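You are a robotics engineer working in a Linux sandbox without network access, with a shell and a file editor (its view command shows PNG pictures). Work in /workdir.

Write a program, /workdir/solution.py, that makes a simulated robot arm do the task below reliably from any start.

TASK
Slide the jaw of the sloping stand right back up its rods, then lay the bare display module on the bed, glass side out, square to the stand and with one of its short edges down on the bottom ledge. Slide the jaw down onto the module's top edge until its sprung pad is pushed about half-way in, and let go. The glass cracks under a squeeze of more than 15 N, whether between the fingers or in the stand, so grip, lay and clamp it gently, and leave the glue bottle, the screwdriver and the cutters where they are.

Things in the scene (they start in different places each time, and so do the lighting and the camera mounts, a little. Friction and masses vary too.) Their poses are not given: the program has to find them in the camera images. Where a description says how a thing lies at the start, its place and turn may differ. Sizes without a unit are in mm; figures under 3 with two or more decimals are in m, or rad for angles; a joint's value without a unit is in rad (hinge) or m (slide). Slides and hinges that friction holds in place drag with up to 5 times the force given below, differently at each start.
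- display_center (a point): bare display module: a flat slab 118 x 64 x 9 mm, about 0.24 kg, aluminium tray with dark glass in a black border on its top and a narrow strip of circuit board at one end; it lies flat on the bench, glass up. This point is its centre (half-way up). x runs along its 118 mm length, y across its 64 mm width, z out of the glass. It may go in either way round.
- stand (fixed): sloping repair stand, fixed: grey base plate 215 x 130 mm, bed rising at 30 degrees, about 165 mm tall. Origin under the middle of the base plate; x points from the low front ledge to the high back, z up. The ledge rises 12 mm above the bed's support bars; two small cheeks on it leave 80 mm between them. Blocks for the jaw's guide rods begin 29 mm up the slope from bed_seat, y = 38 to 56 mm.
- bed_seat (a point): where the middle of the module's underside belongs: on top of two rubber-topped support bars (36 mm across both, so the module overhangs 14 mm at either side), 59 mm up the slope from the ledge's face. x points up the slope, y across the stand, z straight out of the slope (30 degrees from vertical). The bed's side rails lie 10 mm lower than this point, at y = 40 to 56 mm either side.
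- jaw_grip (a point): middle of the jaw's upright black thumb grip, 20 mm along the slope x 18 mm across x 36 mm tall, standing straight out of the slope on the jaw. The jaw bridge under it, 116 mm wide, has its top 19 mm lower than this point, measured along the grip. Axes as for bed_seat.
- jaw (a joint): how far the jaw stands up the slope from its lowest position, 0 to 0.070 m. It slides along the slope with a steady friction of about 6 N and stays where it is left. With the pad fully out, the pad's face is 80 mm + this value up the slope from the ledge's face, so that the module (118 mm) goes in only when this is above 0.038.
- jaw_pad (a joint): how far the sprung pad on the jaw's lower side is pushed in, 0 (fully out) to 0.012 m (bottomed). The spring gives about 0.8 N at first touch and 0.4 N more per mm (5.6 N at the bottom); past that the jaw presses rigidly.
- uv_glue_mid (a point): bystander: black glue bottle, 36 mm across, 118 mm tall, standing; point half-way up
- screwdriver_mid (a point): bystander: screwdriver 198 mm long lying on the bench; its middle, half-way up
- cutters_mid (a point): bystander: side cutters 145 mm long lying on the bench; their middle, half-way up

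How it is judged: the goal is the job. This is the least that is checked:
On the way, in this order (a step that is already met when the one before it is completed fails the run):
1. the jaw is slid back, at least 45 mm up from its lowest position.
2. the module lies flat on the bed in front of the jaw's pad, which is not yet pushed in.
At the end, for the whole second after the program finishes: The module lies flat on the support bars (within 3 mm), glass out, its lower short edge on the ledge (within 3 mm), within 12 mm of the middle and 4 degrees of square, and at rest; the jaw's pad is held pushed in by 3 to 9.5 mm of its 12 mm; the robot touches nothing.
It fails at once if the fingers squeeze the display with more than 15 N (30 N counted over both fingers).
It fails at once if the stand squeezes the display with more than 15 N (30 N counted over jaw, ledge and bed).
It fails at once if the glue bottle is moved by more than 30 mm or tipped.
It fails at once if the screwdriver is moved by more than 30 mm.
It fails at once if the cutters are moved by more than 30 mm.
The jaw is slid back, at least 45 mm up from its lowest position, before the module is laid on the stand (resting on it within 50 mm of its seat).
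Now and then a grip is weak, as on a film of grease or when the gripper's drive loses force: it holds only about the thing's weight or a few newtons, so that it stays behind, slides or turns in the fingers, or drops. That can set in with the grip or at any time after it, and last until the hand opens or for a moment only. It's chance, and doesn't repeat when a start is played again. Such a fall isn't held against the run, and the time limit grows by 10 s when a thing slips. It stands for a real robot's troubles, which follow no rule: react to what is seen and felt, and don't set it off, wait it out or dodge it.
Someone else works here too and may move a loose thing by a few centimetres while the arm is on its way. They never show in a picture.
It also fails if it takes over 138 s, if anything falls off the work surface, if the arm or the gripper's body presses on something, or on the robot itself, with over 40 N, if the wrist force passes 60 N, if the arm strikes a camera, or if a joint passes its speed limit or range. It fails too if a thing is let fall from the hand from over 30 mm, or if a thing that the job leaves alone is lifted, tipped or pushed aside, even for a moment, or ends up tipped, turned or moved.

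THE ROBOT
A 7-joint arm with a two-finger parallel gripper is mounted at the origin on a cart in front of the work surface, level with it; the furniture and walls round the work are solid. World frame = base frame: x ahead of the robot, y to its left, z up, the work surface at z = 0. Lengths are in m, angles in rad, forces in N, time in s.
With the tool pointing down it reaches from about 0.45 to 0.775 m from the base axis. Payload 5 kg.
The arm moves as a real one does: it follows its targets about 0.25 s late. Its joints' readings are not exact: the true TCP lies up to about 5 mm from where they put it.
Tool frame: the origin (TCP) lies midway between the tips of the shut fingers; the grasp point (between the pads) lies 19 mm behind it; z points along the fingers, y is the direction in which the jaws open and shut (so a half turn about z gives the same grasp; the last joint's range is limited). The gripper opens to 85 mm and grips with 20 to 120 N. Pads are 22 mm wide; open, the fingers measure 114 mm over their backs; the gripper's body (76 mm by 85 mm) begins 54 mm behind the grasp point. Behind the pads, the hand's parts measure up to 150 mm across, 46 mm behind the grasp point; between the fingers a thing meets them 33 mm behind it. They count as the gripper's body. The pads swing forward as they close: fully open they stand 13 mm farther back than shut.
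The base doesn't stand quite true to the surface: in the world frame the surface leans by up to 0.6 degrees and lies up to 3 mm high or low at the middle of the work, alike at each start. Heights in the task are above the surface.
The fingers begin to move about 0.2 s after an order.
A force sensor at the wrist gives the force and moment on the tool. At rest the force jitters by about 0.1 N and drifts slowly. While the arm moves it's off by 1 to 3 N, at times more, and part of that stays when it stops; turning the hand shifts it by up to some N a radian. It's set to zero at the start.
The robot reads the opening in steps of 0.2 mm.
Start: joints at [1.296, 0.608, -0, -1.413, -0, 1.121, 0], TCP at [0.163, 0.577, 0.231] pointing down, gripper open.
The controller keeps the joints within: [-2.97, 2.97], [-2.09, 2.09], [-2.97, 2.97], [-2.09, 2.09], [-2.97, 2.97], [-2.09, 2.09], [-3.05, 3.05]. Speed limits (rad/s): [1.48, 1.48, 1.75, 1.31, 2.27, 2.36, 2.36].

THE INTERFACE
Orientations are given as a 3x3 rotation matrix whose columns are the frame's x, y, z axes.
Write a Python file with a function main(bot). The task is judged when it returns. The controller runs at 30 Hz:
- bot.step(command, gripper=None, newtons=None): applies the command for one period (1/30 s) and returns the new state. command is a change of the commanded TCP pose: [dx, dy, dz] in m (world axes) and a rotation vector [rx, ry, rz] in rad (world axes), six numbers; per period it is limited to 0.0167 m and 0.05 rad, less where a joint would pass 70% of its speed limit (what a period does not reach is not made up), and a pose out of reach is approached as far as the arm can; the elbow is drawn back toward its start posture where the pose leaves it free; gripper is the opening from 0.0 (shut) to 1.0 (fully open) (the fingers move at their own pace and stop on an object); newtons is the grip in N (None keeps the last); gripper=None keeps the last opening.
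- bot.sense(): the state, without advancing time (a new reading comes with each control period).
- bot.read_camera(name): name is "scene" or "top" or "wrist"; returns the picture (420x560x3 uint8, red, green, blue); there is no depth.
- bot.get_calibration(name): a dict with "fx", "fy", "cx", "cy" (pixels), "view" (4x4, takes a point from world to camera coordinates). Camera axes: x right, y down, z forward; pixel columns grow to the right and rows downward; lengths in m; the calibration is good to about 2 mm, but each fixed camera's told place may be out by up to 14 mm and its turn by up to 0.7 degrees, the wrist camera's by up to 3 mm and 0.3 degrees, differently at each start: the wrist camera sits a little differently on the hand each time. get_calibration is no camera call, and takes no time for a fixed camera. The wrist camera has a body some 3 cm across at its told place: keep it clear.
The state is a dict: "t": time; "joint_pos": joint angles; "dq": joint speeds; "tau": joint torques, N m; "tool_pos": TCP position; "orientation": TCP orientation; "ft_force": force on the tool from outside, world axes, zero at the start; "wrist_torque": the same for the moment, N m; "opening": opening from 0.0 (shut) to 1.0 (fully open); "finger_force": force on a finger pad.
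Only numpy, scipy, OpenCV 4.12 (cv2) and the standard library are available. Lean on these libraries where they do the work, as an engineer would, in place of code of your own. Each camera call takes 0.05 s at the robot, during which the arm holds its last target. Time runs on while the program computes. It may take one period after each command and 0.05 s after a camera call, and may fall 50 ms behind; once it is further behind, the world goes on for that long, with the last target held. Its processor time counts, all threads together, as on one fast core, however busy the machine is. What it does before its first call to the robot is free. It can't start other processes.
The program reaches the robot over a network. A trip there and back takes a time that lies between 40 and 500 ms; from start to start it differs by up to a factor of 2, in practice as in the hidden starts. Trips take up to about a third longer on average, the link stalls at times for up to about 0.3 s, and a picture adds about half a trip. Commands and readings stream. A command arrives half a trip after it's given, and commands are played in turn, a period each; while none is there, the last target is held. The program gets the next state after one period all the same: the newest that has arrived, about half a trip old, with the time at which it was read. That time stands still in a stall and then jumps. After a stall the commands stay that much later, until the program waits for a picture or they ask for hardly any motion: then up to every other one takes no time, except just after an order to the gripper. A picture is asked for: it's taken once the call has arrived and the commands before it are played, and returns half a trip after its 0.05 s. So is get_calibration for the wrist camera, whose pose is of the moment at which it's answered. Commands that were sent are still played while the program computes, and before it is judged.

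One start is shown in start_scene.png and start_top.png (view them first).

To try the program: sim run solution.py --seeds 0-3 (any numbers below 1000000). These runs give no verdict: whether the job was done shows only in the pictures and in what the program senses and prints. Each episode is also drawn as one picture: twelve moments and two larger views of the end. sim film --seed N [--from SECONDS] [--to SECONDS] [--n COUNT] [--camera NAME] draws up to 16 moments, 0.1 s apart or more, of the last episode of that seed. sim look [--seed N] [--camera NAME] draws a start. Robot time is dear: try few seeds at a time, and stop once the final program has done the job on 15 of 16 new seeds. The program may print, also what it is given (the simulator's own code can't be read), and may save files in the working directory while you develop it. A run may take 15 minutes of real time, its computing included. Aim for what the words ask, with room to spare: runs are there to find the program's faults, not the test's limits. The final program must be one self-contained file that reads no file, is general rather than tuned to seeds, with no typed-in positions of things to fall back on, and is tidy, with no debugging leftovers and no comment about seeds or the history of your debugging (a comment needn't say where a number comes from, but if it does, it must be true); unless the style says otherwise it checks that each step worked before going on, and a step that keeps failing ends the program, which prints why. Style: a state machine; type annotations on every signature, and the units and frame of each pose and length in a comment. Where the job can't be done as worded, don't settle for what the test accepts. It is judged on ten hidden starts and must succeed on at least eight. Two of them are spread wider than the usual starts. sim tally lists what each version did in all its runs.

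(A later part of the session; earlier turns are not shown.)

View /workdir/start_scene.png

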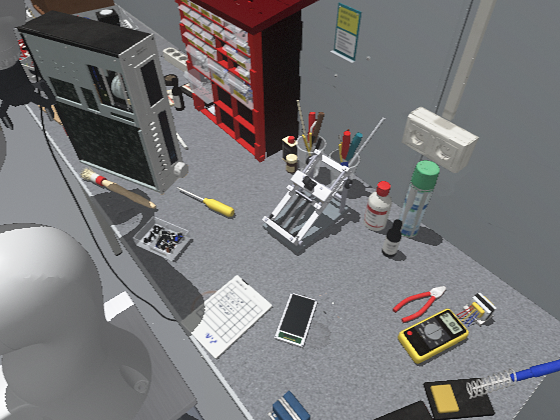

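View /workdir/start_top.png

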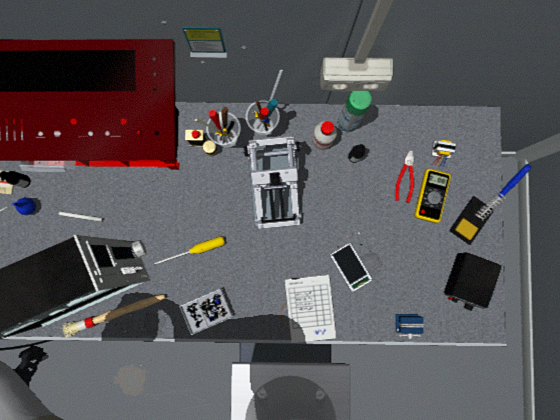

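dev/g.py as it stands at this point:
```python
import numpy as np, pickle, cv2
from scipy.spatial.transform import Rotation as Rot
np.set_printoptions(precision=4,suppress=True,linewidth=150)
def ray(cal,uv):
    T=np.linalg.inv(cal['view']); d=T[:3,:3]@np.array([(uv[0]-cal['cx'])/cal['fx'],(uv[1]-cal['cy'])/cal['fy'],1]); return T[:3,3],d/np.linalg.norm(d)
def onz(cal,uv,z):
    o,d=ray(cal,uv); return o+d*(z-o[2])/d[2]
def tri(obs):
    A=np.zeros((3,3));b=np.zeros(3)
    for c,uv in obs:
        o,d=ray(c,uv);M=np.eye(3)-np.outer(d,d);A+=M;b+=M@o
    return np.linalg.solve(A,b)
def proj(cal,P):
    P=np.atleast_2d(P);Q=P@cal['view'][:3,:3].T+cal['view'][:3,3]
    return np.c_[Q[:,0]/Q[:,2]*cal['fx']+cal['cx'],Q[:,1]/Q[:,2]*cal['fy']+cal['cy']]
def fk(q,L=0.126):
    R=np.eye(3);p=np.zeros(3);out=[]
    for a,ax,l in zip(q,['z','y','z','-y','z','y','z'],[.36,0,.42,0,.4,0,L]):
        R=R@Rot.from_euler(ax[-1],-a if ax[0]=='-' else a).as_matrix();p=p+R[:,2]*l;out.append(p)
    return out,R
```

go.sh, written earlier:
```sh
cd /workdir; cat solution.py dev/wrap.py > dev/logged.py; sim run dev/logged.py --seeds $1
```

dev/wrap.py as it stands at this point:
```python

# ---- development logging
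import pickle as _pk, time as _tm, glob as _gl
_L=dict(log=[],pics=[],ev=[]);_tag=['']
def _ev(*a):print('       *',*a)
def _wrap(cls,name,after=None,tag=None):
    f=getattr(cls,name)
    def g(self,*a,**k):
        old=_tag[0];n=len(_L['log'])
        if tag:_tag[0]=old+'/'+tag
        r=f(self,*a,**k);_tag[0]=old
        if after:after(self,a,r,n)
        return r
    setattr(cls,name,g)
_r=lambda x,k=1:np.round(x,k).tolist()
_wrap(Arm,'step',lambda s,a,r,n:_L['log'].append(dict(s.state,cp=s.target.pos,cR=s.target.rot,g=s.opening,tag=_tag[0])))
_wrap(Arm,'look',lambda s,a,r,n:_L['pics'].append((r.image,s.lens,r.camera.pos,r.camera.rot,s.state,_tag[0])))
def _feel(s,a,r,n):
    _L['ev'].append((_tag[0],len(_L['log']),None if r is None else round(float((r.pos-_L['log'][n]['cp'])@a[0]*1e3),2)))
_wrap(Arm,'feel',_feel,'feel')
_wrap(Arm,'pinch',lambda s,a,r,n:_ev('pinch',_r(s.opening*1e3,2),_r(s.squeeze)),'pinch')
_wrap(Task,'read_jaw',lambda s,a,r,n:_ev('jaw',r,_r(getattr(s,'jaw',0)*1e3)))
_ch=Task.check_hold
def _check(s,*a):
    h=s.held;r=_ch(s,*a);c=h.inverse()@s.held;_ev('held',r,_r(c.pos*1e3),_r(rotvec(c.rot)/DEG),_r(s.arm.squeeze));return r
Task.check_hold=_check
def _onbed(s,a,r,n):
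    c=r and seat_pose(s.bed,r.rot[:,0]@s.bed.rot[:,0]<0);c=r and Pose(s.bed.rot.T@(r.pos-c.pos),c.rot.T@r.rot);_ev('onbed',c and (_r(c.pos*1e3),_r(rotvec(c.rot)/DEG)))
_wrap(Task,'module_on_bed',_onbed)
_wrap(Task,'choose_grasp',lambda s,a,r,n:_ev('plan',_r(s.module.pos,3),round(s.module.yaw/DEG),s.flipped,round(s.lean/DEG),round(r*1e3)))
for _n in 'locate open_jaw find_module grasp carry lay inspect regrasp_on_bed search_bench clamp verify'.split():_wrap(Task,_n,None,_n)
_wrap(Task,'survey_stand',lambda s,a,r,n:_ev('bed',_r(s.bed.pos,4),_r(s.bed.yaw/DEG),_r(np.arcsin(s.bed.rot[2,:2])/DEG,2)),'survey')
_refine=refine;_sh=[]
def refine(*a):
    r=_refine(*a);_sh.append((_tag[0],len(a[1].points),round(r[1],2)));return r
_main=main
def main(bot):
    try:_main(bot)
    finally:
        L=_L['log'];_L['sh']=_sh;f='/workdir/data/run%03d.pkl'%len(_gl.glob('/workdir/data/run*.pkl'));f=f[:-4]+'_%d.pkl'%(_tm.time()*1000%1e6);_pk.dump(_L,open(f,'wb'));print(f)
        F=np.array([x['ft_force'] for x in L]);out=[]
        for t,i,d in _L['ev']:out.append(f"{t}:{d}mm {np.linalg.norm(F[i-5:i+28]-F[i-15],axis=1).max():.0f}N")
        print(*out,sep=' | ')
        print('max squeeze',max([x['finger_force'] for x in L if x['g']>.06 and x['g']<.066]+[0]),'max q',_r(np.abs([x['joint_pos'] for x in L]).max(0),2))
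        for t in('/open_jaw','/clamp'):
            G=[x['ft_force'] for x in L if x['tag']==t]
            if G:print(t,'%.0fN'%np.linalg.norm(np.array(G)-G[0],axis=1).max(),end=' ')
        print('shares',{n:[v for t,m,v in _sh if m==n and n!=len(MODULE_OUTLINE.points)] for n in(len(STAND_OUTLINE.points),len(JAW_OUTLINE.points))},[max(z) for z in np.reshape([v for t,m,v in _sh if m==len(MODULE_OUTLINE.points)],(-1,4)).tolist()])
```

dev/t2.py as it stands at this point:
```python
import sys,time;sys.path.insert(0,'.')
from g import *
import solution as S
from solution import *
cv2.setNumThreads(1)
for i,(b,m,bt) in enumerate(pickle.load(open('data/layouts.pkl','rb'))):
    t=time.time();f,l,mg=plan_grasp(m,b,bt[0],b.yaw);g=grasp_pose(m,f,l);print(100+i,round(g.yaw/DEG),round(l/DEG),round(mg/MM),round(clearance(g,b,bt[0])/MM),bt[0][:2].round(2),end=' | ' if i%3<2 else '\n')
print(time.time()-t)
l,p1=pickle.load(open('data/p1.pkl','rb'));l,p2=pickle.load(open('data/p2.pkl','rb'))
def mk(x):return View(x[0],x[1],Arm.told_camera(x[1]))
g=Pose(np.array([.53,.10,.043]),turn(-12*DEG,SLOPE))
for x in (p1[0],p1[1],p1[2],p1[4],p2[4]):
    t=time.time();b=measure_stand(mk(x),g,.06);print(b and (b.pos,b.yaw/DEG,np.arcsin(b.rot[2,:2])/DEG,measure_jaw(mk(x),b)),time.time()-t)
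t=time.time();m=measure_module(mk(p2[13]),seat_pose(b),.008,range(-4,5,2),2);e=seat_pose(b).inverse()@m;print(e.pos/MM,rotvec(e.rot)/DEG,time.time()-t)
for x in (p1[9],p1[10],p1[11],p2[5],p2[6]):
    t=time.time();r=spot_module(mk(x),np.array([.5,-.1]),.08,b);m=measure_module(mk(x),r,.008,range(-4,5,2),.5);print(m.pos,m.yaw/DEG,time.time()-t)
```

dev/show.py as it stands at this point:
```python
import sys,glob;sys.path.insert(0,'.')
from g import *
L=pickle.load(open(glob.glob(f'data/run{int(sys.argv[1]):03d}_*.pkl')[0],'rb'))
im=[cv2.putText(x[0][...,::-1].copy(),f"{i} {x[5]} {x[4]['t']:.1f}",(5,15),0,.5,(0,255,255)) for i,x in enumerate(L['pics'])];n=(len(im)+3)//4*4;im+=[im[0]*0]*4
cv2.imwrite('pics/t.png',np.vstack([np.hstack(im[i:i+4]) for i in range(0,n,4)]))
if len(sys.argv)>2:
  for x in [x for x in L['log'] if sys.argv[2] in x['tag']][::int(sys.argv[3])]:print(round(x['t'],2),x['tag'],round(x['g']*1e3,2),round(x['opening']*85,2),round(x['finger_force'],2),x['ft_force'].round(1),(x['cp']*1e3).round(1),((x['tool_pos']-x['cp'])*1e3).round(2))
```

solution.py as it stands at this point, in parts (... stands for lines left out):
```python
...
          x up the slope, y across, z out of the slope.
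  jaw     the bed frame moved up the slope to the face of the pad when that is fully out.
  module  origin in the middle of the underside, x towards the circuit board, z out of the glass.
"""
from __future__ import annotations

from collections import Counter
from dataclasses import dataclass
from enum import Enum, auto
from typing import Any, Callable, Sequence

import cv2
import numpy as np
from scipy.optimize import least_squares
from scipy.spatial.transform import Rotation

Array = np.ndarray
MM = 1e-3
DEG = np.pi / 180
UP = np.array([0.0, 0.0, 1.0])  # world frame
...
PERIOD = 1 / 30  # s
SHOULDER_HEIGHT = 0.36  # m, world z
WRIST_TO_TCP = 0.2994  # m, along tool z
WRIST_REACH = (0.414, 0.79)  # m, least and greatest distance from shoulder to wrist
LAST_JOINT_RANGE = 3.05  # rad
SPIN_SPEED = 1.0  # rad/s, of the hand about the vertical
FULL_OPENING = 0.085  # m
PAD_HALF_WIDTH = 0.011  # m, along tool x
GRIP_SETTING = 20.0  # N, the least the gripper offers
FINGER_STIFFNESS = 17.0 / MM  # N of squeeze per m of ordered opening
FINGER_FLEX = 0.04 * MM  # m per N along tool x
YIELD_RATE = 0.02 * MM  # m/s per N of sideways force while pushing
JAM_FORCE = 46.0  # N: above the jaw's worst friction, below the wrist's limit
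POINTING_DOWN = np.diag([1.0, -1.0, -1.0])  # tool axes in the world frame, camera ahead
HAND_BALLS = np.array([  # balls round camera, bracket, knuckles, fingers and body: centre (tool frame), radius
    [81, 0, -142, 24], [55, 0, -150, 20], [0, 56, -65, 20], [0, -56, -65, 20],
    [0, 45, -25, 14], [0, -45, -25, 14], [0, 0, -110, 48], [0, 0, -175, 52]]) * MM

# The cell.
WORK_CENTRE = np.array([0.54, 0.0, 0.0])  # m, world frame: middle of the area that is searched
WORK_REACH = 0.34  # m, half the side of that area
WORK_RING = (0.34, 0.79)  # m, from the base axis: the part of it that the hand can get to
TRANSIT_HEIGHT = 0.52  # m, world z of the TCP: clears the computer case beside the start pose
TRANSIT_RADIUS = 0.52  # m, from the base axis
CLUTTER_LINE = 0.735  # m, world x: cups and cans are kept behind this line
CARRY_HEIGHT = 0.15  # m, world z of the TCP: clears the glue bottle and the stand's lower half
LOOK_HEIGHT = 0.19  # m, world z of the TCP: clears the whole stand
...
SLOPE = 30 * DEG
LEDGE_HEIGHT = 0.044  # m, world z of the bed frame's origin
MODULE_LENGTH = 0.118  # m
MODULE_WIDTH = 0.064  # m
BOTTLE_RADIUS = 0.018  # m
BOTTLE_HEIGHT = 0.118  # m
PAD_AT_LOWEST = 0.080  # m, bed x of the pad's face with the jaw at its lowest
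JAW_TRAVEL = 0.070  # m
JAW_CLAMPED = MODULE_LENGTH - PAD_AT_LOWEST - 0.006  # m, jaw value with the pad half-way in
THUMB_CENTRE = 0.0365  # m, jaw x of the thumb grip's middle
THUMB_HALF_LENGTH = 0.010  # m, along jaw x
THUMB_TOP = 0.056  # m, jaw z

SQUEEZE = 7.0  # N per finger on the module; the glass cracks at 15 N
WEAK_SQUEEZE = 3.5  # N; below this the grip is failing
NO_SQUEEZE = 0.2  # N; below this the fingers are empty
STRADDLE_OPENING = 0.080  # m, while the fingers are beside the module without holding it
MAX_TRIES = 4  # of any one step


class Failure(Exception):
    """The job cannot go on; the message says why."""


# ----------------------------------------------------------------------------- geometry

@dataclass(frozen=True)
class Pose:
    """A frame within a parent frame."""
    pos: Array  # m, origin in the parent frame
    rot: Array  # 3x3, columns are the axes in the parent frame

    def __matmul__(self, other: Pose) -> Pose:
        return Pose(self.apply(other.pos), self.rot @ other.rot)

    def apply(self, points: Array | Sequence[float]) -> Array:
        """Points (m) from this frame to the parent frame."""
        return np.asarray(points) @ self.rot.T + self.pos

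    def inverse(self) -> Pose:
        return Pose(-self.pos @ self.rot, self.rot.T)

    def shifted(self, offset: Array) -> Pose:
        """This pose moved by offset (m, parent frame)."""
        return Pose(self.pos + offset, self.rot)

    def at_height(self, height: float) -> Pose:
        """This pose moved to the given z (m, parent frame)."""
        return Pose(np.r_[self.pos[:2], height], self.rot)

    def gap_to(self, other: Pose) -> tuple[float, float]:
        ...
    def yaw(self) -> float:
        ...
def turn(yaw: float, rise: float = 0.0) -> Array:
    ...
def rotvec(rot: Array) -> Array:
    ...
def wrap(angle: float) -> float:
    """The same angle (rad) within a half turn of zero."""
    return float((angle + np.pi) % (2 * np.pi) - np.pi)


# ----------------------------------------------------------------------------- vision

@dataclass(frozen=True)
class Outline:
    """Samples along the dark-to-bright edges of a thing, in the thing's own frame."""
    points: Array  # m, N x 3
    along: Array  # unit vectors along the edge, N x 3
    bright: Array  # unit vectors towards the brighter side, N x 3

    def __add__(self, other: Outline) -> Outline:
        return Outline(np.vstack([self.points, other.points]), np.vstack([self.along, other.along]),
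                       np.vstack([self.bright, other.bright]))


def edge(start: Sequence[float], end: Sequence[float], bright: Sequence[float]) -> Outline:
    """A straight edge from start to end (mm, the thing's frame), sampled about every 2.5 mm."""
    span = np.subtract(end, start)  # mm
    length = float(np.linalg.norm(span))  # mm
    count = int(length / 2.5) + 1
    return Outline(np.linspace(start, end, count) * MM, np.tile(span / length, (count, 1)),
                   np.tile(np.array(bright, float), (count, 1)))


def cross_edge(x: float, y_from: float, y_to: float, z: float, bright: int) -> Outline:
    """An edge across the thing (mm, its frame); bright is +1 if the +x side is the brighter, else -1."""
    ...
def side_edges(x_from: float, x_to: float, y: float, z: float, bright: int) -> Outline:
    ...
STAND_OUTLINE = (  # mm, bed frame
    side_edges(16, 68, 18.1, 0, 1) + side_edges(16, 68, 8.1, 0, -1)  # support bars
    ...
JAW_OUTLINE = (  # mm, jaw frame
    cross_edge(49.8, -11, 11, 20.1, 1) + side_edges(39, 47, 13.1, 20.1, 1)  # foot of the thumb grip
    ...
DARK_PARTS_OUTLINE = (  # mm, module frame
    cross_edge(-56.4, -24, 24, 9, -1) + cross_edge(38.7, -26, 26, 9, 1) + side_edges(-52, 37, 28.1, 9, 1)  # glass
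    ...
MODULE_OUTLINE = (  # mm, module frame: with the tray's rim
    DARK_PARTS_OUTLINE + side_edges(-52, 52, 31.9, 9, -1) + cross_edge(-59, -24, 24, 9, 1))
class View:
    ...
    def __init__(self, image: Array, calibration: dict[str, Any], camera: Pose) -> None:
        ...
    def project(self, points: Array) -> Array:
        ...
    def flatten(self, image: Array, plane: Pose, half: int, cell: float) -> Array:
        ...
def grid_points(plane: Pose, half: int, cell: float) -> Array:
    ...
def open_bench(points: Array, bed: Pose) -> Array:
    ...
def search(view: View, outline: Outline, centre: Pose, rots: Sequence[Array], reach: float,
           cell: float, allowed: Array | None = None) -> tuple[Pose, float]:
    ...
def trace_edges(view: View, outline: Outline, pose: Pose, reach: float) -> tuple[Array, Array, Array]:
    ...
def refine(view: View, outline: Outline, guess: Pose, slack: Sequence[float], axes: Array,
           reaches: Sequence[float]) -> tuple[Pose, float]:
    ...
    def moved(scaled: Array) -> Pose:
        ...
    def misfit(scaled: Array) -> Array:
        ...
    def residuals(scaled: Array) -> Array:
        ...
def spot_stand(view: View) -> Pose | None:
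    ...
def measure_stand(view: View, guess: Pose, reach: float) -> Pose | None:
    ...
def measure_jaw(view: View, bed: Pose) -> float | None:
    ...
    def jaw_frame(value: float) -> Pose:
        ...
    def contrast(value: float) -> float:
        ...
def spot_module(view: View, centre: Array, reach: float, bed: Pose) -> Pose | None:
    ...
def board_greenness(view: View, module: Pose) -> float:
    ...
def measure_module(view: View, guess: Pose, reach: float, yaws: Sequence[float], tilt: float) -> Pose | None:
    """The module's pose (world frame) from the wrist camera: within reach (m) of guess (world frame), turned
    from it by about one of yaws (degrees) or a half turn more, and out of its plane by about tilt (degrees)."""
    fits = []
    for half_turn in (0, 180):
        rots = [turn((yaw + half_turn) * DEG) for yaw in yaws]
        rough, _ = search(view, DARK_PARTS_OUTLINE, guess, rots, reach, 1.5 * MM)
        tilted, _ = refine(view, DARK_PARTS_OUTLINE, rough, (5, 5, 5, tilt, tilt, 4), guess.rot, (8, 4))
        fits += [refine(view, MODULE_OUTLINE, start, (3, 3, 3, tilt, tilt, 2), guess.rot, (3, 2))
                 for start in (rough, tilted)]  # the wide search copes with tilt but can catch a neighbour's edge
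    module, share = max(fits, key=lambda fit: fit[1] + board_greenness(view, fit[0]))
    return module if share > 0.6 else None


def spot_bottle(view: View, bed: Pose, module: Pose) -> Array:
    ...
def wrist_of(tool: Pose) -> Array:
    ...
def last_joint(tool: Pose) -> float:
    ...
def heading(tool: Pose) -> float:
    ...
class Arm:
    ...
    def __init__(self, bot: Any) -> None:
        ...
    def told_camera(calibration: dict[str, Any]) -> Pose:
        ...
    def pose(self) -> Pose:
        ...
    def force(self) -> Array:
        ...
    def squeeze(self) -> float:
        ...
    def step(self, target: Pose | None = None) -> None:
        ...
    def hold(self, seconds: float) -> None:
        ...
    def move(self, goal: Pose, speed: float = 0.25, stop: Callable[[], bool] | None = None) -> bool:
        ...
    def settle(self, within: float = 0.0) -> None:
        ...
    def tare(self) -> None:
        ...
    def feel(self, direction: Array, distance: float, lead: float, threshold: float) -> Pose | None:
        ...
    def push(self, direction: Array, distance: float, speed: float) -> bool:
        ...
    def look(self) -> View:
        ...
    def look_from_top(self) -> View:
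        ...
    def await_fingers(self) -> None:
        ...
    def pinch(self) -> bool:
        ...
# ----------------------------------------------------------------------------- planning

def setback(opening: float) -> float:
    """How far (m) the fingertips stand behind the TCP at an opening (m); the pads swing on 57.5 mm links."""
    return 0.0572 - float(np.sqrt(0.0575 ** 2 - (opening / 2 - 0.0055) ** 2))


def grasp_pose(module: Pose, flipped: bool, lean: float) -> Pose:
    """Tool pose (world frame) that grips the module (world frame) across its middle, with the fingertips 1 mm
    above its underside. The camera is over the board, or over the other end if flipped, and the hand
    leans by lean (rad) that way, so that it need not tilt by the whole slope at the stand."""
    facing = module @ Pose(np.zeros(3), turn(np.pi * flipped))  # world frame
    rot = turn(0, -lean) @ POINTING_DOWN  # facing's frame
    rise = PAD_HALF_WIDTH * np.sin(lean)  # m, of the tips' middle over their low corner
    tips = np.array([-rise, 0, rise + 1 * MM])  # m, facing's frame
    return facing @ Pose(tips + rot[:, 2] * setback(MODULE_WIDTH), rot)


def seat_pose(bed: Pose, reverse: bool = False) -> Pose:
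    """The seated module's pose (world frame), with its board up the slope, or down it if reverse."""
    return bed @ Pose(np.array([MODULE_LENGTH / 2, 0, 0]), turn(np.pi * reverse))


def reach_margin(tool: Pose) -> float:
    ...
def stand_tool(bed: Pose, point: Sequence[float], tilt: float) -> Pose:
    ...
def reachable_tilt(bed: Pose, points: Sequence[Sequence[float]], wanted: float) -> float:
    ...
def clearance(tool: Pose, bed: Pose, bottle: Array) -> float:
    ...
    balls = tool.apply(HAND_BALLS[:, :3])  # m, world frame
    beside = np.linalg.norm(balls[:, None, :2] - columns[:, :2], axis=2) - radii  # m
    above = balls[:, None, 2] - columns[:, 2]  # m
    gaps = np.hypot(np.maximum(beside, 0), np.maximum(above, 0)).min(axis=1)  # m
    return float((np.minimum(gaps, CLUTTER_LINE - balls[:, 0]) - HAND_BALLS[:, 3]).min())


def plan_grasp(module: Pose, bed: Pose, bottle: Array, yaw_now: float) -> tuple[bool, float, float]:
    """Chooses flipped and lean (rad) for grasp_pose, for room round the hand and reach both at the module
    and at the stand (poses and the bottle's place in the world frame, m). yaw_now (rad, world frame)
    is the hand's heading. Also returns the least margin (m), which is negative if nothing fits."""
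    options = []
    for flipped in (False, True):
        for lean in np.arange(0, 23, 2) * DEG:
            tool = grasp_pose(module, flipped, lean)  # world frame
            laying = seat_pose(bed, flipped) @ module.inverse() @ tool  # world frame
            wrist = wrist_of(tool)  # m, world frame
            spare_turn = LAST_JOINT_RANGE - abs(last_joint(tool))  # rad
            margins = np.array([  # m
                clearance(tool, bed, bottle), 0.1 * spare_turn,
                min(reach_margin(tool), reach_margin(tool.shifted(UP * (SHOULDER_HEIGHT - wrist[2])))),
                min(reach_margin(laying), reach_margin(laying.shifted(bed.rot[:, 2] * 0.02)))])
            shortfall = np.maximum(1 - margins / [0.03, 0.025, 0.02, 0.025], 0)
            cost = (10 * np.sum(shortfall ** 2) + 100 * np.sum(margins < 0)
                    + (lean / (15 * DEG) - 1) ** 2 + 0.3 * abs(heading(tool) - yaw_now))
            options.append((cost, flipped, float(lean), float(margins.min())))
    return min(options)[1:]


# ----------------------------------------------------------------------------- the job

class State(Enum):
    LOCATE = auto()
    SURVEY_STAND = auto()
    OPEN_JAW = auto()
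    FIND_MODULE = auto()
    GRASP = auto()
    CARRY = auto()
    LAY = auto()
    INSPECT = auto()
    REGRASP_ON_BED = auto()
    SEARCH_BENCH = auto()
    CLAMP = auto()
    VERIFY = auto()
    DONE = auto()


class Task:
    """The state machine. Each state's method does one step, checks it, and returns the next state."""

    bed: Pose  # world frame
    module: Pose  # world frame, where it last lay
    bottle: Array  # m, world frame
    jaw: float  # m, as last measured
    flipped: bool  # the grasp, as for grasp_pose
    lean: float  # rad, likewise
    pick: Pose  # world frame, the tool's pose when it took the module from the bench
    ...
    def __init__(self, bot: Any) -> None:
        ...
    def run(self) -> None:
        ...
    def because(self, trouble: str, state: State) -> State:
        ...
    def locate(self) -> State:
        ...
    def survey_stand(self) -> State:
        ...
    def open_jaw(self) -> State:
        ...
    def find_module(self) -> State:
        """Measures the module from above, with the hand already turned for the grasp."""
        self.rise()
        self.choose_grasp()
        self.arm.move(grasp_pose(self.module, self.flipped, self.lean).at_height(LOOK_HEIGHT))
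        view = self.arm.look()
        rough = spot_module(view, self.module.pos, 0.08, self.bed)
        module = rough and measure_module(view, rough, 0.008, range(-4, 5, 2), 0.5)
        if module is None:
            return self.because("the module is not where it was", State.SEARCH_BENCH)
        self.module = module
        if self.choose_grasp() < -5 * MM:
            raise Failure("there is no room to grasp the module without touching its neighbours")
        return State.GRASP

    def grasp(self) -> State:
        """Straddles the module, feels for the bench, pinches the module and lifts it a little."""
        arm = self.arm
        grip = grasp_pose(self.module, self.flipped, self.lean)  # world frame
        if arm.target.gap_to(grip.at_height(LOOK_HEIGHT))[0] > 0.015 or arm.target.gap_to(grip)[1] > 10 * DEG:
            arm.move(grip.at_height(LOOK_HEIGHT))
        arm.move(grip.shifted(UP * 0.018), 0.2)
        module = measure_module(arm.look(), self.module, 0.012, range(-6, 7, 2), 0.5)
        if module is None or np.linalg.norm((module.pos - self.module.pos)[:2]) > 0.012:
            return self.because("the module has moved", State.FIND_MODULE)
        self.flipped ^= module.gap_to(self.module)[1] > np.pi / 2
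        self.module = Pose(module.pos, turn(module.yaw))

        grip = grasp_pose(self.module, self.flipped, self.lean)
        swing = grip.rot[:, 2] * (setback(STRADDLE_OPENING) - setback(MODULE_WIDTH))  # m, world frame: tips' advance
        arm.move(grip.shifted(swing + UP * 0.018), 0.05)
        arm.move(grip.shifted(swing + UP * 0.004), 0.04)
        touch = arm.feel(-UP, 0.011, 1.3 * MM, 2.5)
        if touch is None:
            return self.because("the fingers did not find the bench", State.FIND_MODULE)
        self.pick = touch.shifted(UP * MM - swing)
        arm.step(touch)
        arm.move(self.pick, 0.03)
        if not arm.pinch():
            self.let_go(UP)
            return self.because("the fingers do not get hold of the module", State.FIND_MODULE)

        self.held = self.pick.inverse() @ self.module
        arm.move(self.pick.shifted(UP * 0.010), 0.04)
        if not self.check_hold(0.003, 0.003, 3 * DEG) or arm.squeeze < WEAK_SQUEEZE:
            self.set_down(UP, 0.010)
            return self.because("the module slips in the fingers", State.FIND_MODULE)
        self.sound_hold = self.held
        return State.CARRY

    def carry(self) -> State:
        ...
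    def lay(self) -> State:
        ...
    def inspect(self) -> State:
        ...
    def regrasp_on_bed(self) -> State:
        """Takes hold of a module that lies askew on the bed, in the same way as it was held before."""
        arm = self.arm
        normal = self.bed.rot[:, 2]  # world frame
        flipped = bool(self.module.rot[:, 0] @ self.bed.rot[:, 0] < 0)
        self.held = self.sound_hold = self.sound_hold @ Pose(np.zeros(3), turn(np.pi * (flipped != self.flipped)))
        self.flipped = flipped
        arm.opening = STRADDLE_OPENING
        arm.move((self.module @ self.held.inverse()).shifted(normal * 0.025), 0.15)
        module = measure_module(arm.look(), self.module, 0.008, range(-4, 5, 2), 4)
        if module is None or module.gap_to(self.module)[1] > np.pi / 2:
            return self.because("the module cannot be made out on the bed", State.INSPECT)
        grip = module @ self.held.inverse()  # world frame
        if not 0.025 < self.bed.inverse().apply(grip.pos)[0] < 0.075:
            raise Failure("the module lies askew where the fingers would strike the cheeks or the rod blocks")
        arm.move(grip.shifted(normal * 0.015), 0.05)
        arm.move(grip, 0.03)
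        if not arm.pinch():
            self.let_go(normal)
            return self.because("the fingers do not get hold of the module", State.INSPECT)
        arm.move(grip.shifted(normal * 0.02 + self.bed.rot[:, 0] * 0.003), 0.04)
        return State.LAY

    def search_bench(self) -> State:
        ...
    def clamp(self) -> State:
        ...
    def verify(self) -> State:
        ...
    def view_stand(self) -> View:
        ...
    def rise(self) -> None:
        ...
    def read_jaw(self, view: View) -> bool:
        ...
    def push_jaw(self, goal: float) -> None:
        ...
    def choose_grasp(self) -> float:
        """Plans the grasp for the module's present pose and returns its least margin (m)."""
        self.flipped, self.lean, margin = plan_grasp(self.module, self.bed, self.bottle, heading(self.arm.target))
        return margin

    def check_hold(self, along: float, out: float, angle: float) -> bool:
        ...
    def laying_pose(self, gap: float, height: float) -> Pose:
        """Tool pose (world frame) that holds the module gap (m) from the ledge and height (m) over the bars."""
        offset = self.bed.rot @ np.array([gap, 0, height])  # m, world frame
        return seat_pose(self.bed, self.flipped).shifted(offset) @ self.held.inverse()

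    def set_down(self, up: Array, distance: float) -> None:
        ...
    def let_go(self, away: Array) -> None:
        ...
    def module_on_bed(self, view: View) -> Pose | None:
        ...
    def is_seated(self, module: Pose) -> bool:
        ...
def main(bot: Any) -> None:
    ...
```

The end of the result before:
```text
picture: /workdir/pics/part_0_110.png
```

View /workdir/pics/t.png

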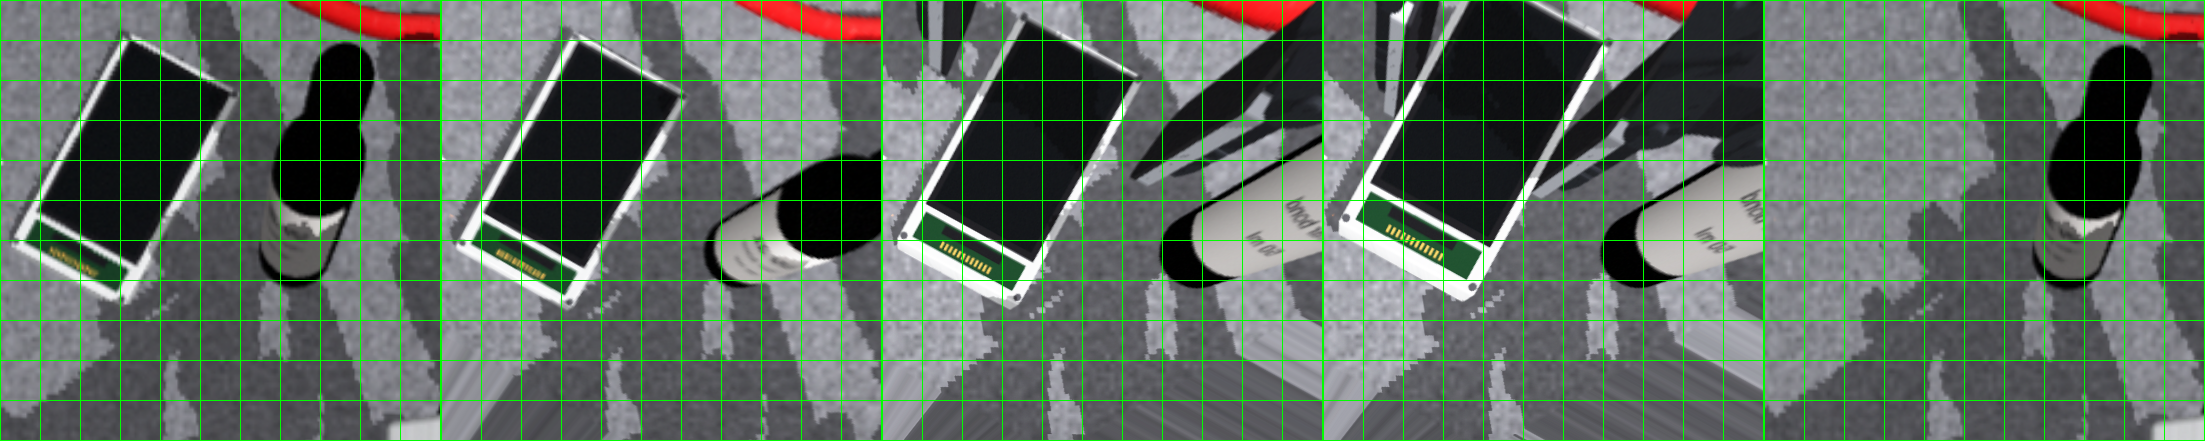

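```bash
cd /workdir; python3 - <<'E'
s=open('solution.py').read()
def R(a,b):
    global s
    assert a in s,a
    s=s.replace(a,b)
def B(a,b,new):
    global s
    i=s.index(a);j=s.index(b,i);s=s[:i]+new+s[j:]
B("HAND_BALLS =","# The cell.",'''HAND_BALLS = np.array(  # m: balls that enclose the hand, each as centre (tool frame) and radius
    [[81, 0, -142, 24], [55, 0, -150, 20], [0, 0, -110, 48], [0, 0, -175, 52]]  # camera, its bracket, body
    + [[x, y, z, 10] for x in (-12, 12) for y in (-64, 64) for z in (-65, -88, -110)]  # knuckles
    + [[0, y, -25, 14] for y in (-42, 42)]) * MM  # fingers

''')
R("STRADDLE_OPENING = 0.080","STRADDLE_OPENING = 0.074")
R("from enum import Enum, auto\n","from enum import Enum, auto\nfrom itertools import product\n")
R("import dataclass\n","import dataclass, replace\n")
B("def grasp_pose","def seat_pose",'''@dataclass(frozen=True)
class Grasp:
    """A way to hold the module across its width. Leaning spares the hand part of the slope's tilt,
    which the arm could not reach at a near stand."""
    flipped: bool  # the camera is over the module's plain end, not over its board
    lean: float  # rad, of the hand towards the camera's end
    offset: float  # m, of the fingers from the module's middle towards the camera's end

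    def tool(self, module: Pose) -> Pose:
        """Tool pose (world frame) for the module (world frame), with the fingertips 1 mm above its underside."""
        facing = module @ Pose(np.zeros(3), turn(np.pi * self.flipped))  # world frame
        rot = turn(0, -self.lean) @ POINTING_DOWN  # facing's frame
        rise = PAD_HALF_WIDTH * np.sin(self.lean)  # m, of the tips' middle over their low corner
        tips = np.array([self.offset - rise, 0, rise + 1 * MM])  # m, facing's frame
        return facing @ Pose(tips + rot[:, 2] * setback(MODULE_WIDTH), rot)


''')
B("def plan_grasp","# ----------------------------------------------------------------------------- the job",'''def plan_grasp(module: Pose, bed: Pose, bottle: Array, yaw_now: float) -> tuple[Grasp, float]:
    """Chooses a grasp for room round the hand and for reach, both at the module and at the stand (poses and
    the bottle's place in the world frame, m). yaw_now (rad, world frame) is the hand's heading.
    Also returns the grasp's least margin (m), which is negative if nothing fits."""
    options = []
    offsets = (-0.016, -0.008, 0.0, 0.008)  # m; any more and the fingers would meet the rod blocks
    for flipped, lean, offset in product((False, True), np.arange(0, 23, 2) * DEG, offsets):
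        grasp = Grasp(flipped, float(lean), offset)
        tool, laying = grasp.tool(module), grasp.tool(seat_pose(bed, flipped))  # world frame
        folded = tool.shifted(UP * (SHOULDER_HEIGHT - wrist_of(tool)[2]))  # world frame: nearest on the way down
        margins = np.array([  # m; an angle counts at 0.1 m per rad
            clearance(tool, bed, bottle), 0.1 * (LAST_JOINT_RANGE - abs(last_joint(tool))),
            min(reach_margin(tool), reach_margin(folded)),
            min(reach_margin(laying), reach_margin(laying.shifted(bed.rot[:, 2] * 0.02)))])
        shortfall = np.maximum(1 - margins / [0.03, 0.025, 0.02, 0.025], 0)
        cost = (10 * np.sum(shortfall ** 2) + 100 * np.sum(margins < 0) + (lean / (15 * DEG) - 1) ** 2
                + abs(offset) / 0.008 + 0.3 * abs(heading(tool) - yaw_now))
        options.append((cost, grasp, float(margins.min())))
    return min(options, key=lambda option: option[0])[1:]


''')
R('''    flipped: bool  # the grasp, as for grasp_pose
    lean: float  # rad, likewise
''','''    plan: Grasp
''')
s=s.replace("grasp_pose(self.module, self.flipped, self.lean)","self.plan.tool(self.module)")
R("        self.flipped ^= module.gap_to(self.module)[1] > np.pi / 2\n        self.module = Pose(module.pos, turn(module.yaw))",
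"        self.module = Pose(module.pos, turn(module.yaw))")
R('''        if module is None or np.linalg.norm((module.pos - self.module.pos)[:2]) > 0.012:''','''        if module is None or np.any(np.greater(module.gap_to(self.module), (0.008, 5 * DEG))):''')
R('''turn(np.pi * (flipped != self.flipped)))
        self.flipped = flipped''','''half_turn)
        self.plan = replace(self.plan, flipped=flipped)''')
R("        self.held = self.sound_hold = self.sound_hold @","        half_turn = turn(np.pi * (flipped != self.plan.flipped))  # module frame\n        self.held = self.sound_hold = self.sound_hold @")
R("self.flipped, self.lean, margin = plan","self.plan, margin = plan")
R("seat_pose(self.bed, self.flipped)","seat_pose(self.bed, self.plan.flipped)")
R("if self.choose_grasp() < -5 * MM:","if self.choose_grasp() < -4 * MM:  # more than the margins' own uncertainty")
R("there is no room to grasp the module without touching its neighbours","no grasp of the module is within reach and clear of its neighbours")
open('solution.py','w').write(s)
w=open('dev/wrap.py').read().replace("s.flipped,round(s.lean/DEG)","s.plan.flipped,round(s.plan.lean/DEG),s.plan.offset")
w=w.replace("        for t in('/open_jaw'","""        P=[p for p in _L['pics'] if p[5] in('/open_jaw','/verify')]
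        if len(P)>1:cv2.imwrite(f[:-4]+'_diff.png',np.hstack([P[-1][0],cv2.absdiff(P[0][0],P[-1][0])])[...,::-1])
        for t in('/open_jaw'""")
open('dev/wrap.py','w').write(w)
E
cat > dev/t2.py <<'E'
import sys,time;sys.path.insert(0,'.')
from g import *
from solution import *
rng=np.random.default_rng(0);M=[]
for i,(b,m,bt) in enumerate(pickle.load(open('data/layouts.pkl','rb'))):
    t=time.time();g,mg=plan_grasp(m,b,bt[0],b.yaw)
    if mg<.02 or g.offset:print(100+i,round(g.tool(m).yaw/DEG),round(g.lean/DEG),g.offset,round(mg/MM),round(clearance(g.tool(m),b,bt[0])/MM))
    for k in range(10):
        a=rng.uniform(0,7);M.append(plan_grasp(Pose(m.pos+.022*np.array([np.cos(a),np.sin(a),0]),turn(rng.uniform(0,7))),b,bt[0],b.yaw)[1])
M=np.array(M)/MM;print([(t,(M<t).mean().round(3)) for t in(-4,0,4,8)])
E
python3 dev/t2.py;  for s in 110 127; do bash dev/go.sh $s > /tmp/o$s & done; wait; cat /tmp/o110 /tmp/o127| grep -v ' s [A-Z]*$'; python3 -c "
import cv2,glob,numpy as np
cv2.imwrite('pics/t.png',np.vstack([cv2.imread(f) for f in sorted(glob.glob('data/*_diff.png'))]))"
```

View /workdir/pics/t.png

```text
103 75 16 0.0 18 84
110 115 22 0.008 6 6
123 -10 0 -0.008 22 24
156 45 22 0.0 18 117
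[(-4, np.float64(0.002)), (0, np.float64(0.003)), (4, np.float64(0.005)), (8, np.float64(0.007))]
seed 110: ran (89.28 s, 0.99 s of it while the program computed)
  peaks (forces smoothed over 0.04 s; joint_speed as a share of its limit): {'wrist_N': 21.01, 'joint_speed': 0.46}
  printed:
      5.7 s SURVEY_STAND
           * jaw True 5.0
           * bed [0.523, 0.0477, 0.0468] 0.7 [30.17, 0.11]
     11.6 s OPEN_JAW
           * jaw True 70.3
     28.9 s FIND_MODULE
           * plan [0.571, -0.167, 0.0] 120 False 22 0.008 10
           * plan [0.574, -0.172, 0.004] 119 False 22 0.008 6
           * pinch 63.31 7.5
           * held True [-0.0, 0.3, -0.1] [-0.4, 0.3, 0.0] 7.6
           * held True [-0.3, 0.1, 0.0] [-0.1, 0.2, 0.1] 7.6
           * onbed ([0.4, -0.2, 0.6], [-0.3, -0.3, -0.0])
           * jaw True 70.3
           * onbed ([0.4, -0.1, 0.7], [-0.3, -0.4, -0.0])
           * jaw True 31.8
    Done: the module is in its seat and the pad is 6.2 mm in.
    /workdir/data/run017_12592.pkl
    /open_jaw:7.42mm 15N | /grasp:6.72mm 21N | /lay:1.71mm 5N | /lay:1.27mm 8N | /clamp:5.49mm 12N
    max squeeze 7.835548371076584 max q [1.3, 0.92, 0.48, 1.98, 0.54, 1.7, 2.03]
    /open_jaw 18N /clamp 16N shares {279: [0.87, 0.99], 57: [1.0, 0.88, 0.84, 0.96]} [1.0, 0.99, 0.96, 0.88, 0.96, 0.96]
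seed 110 drawn, picture: /workdir/pics/film_21_110.png
1 run
seed 127: ran (80.14 s, 1.28 s of it while the program computed)
  peaks (forces smoothed over 0.04 s; joint_speed as a share of its limit): {'wrist_N': 19.31, 'joint_speed': 0.48}
  printed:
      5.5 s SURVEY_STAND
           * jaw True 6.5
           * bed [0.4457, -0.0218, 0.0436] 13.8 [30.03, -0.15]
     10.3 s OPEN_JAW
           * jaw True 70.2
     25.9 s FIND_MODULE
           * plan [0.563, -0.239, 0.0] -170 False 22 0.0 27
           * plan [0.567, -0.241, 0.002] -170 False 22 0.0 27
           * pinch 63.31 7.3
           * held True [-0.2, 1.3, 0.1] [0.7, 0.7, -0.2] 7.4
           * held True [0.1, 0.0, 0.3] [0.3, -0.0, -0.1] 7.4
           * onbed ([0.7, -0.0, 0.6], [-0.2, -0.4, 0.1])
           * jaw True 70.2
           * onbed ([0.6, 0.1, 0.5], [-0.1, -0.4, 0.1])
           * jaw True 31.8
    Done: the module is in its seat and the pad is 6.2 mm in.
    /workdir/data/run016_5460.pkl
    /open_jaw:6.79mm 12N | /grasp:3.48mm 20N | /lay:1.23mm 5N | /lay:1.14mm 2N | /clamp:4.95mm 9N
    max squeeze 7.661870643496513 max q [1.3, 0.92, 0.54, 2.05, 0.62, 1.7, 2.31]
    /open_jaw 15N /clamp 14N shares {279: [0.99, 0.97], 57: [0.96, 0.86, 0.82, 0.95]} [1.0, 0.94, 0.92, 0.82, 0.94, 0.95]
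seed 127 drawn, picture: /workdir/pics/film_22_127.png
1 run
```

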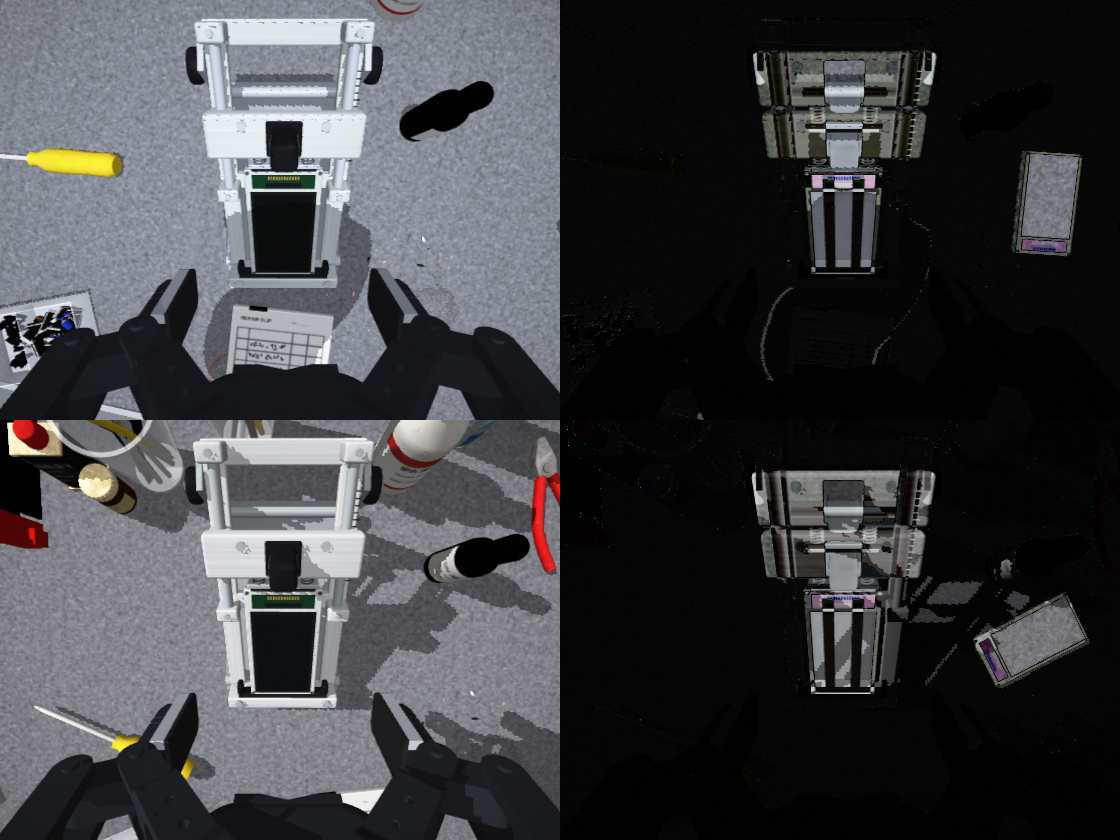

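```bash
cd /workdir; cat > dev/fault.py <<'E'
_main2=main
class _Faulty:
    def __init__(s,b):s.b=b;s.n=0;s.done=False;s.g=1;s.left=None
    def __getattr__(s,k):return getattr(s.b,k)
    def step(s,c,g=None,n=None):
        if g is not None:s.g=g;s.left=None
        st=s.b.sense()
        if not s.done and st['finger_force']>6 and _tag[0]==TAG and COND(st,c):
            s.done=True;s.left=DUR;g=LOOSE/85;print('       ! fault',st['t'])
        elif s.left is not None:
            s.left-=1
            if s.left==0:g=s.g;s.left=None
        return s.b.step(c,g,n)
def main(bot):_main2(_Faulty(bot))
E
mk(){ (cat solution.py dev/wrap.py; echo "$2"; cat dev/fault.py) > dev/f$1.py; sim run dev/f$1.py --seeds $3 > /tmp/f$1 & }
mk a "TAG='/grasp';COND=lambda s,c:True;DUR=9999;LOOSE=63.8" 9
mk b "TAG='/carry';COND=lambda s,c:np.hypot(c[0],c[1])>.002;DUR=9999;LOOSE=63.8" 10
mk c "TAG='/carry';COND=lambda s,c:c[2]<-.002;DUR=12;LOOSE=63.75" 11
wait; cat /tmp/fa /tmp/fb /tmp/fc
```

```text
seed 9: ran (74.75 s, 0.94 s of it while the program computed)
  peaks (forces smoothed over 0.04 s; joint_speed as a share of its limit): {'wrist_N': 20.23, 'joint_speed': 0.41}; upsets: ['display was moved 22 mm at 26.7 s']
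  printed:
      0.0 s LOCATE
      5.0 s SURVEY_STAND
           * jaw True 15.3
           * bed [0.5102, 0.045, 0.0466] 9.5 [29.87, -0.17]
      9.7 s OPEN_JAW
           * jaw True 70.0
     24.5 s FIND_MODULE
           * plan [0.573, -0.172, 0.0] -40 False 14 0.0 34
           * plan [0.555, -0.184, 0.002] -40 False 16 0.0 45
     27.9 s GRASP
           ! fault 36.3583
           * pinch 63.31 7.8
           * held True [-0.2, -0.9, 0.1] [0.2, -0.8, 0.1] 7.8
     41.0 s CARRY
     44.9 s LAY
           * held True [0.2, 0.0, 0.3] [-0.0, -0.1, -0.1] 7.8
     56.0 s INSPECT
           * onbed ([0.8, -0.6, 0.9], [-0.6, -0.8, 0.2])
           * jaw True 70.1
     58.2 s CLAMP
     71.0 s VERIFY
           * onbed ([0.5, -0.6, 0.9], [-0.3, -0.7, 0.2])
           * jaw True 31.6
    Done: the module is in its seat and the pad is 6.4 mm in.
    /workdir/data/run019_106167.pkl
    /open_jaw:5.94mm 16N | /grasp:4.79mm 15N | /lay:1.39mm 5N | /lay:0.97mm 3N | /clamp:6.86mm 12N
    max squeeze 8.023359775543213 max q [1.3, 1.07, 0.47, 1.99, 0.17, 1.71, 0.31]
    /open_jaw 21N /clamp 18N shares {279: [0.93, 0.95], 57: [1.0, 0.82, 0.82, 0.98]} [1.0, 0.97, 0.97, 0.86, 0.94, 0.94]
seed 9 drawn, picture: /workdir/pics/film_25_9.png
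1 run
seed 10: ran (97.57 s, 1.54 s of it while the program computed)
  peaks (forces smoothed over 0.04 s; joint_speed as a share of its limit): {'wrist_N': 17.48, 'joint_speed': 0.44}
  printed:
      0.0 s LOCATE
      5.4 s SURVEY_STAND
           * jaw True 11.1
           * bed [0.4446, 0.1156, 0.0429] -10.6 [30.05, 0.07]
     10.3 s OPEN_JAW
           * jaw True 70.0
     25.7 s FIND_MODULE
           * plan [0.4, -0.254, 0.0] -140 True 20 0.0 31
           * plan [0.4, -0.258, 0.0] -137 True 20 0.0 31
     30.1 s GRASP
           * pinch 63.32 7.2
           * held True [0.3, -2.2, -0.1] [0.4, -0.1, -0.1] 7.3
     43.0 s CARRY
           ! fault 44.2083
            the module fell on the bench
     45.4 s FIND_MODULE
           * plan [0.398, -0.254, 0.0] -137 True 20 0.0 31
           * plan [0.413, -0.24, 0.0] -128 True 20 0.0 31
     48.0 s GRASP
           * pinch 63.32 7.2
           * held True [0.3, -2.2, -0.2] [0.5, -0.2, -0.1] 7.3
     61.4 s CARRY
     65.8 s LAY
           * held True [0.0, 0.1, 0.2] [0.1, -0.0, -0.0] 7.3
     79.2 s INSPECT
           * onbed ([0.2, 0.2, 0.8], [-0.0, 0.1, -0.0])
           * jaw True 70.0
     81.7 s CLAMP
     93.5 s VERIFY
           * onbed ([-0.1, 0.1, 0.8], [0.1, 0.6, -0.0])
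           * jaw True 32.0
    Done: the module is in its seat and the pad is 6.0 mm in.
    /workdir/data/run020_124823.pkl
    /open_jaw:7.81mm 14N | /grasp:3.73mm 18N | /grasp:3.8mm 17N | /lay:2.02mm 6N | /lay:1.49mm 10N | /clamp:3.98mm 11N
    max squeeze 7.578556314110756 max q [1.3, 0.88, 0.41, 2.03, 0.35, 1.7, 1.08]
    /open_jaw 17N /clamp 16N shares {279: [0.99, 0.97], 57: [0.96, 0.89, 0.89, 0.98]} [0.96, 0.91, 0.91, 0.92, 0.91, 0.92, 0.79, 0.97, 0.97]
seed 10 drawn, picture: /workdir/pics/film_24_10.png
1 run
seed 11: ran (68.04 s, 1.6 s of it while the program computed)
  peaks (forces smoothed over 0.04 s; joint_speed as a share of its limit): {'wrist_N': 20.46, 'joint_speed': 0.43}
  printed:
      0.0 s LOCATE
      5.8 s SURVEY_STAND
           * jaw True 3.1
           * bed [0.5254, 0.0711, 0.0444] -14.5 [30.02, -0.03]
     10.8 s OPEN_JAW
           * jaw True 70.2
     27.4 s FIND_MODULE
           * plan [0.598, -0.229, 0.0] -15 False 4 0.0 27
           * plan [0.599, -0.231, 0.001] -15 False 4 0.0 26
     31.0 s GRASP
           * pinch 63.31 8.1
           * held True [-0.0, -0.5, 0.1] [-0.1, -0.5, 0.0] 8.2
     42.8 s CARRY
           ! fault 46.3667
     46.9 s LAY
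           * held False [0.0, 0.0, 0.0] [0.0, 0.0, 0.0] 0.0
            the module has slipped in the fingers
     50.1 s INSPECT
           * onbed ([0.3, -0.4, 0.1], [-0.2, -0.4, 0.3])
           * jaw True 70.2
     52.3 s CLAMP
     64.1 s VERIFY
           * onbed ([0.2, -0.5, 0.2], [-0.2, -0.4, 0.2])
           * jaw True 31.9
    Done: the module is in its seat and the pad is 6.1 mm in.
    /workdir/data/run018_103617.pkl
    /open_jaw:8.58mm 15N | /grasp:2.61mm 21N | /clamp:3.68mm 12N
    max squeeze 8.207364678382874 max q [1.3, 1.06, 0.47, 2.0, 0.2, 1.71, 0.68]
    /open_jaw 19N /clamp 16N shares {279: [0.9, 1.0], 57: [1.0, 0.95, 0.96, 1.0]} [1.0, 0.96, 0.96, 0.37, 0.91, 0.91]
seed 11 drawn, picture: /workdir/pics/film_23_11.png
1 run
```

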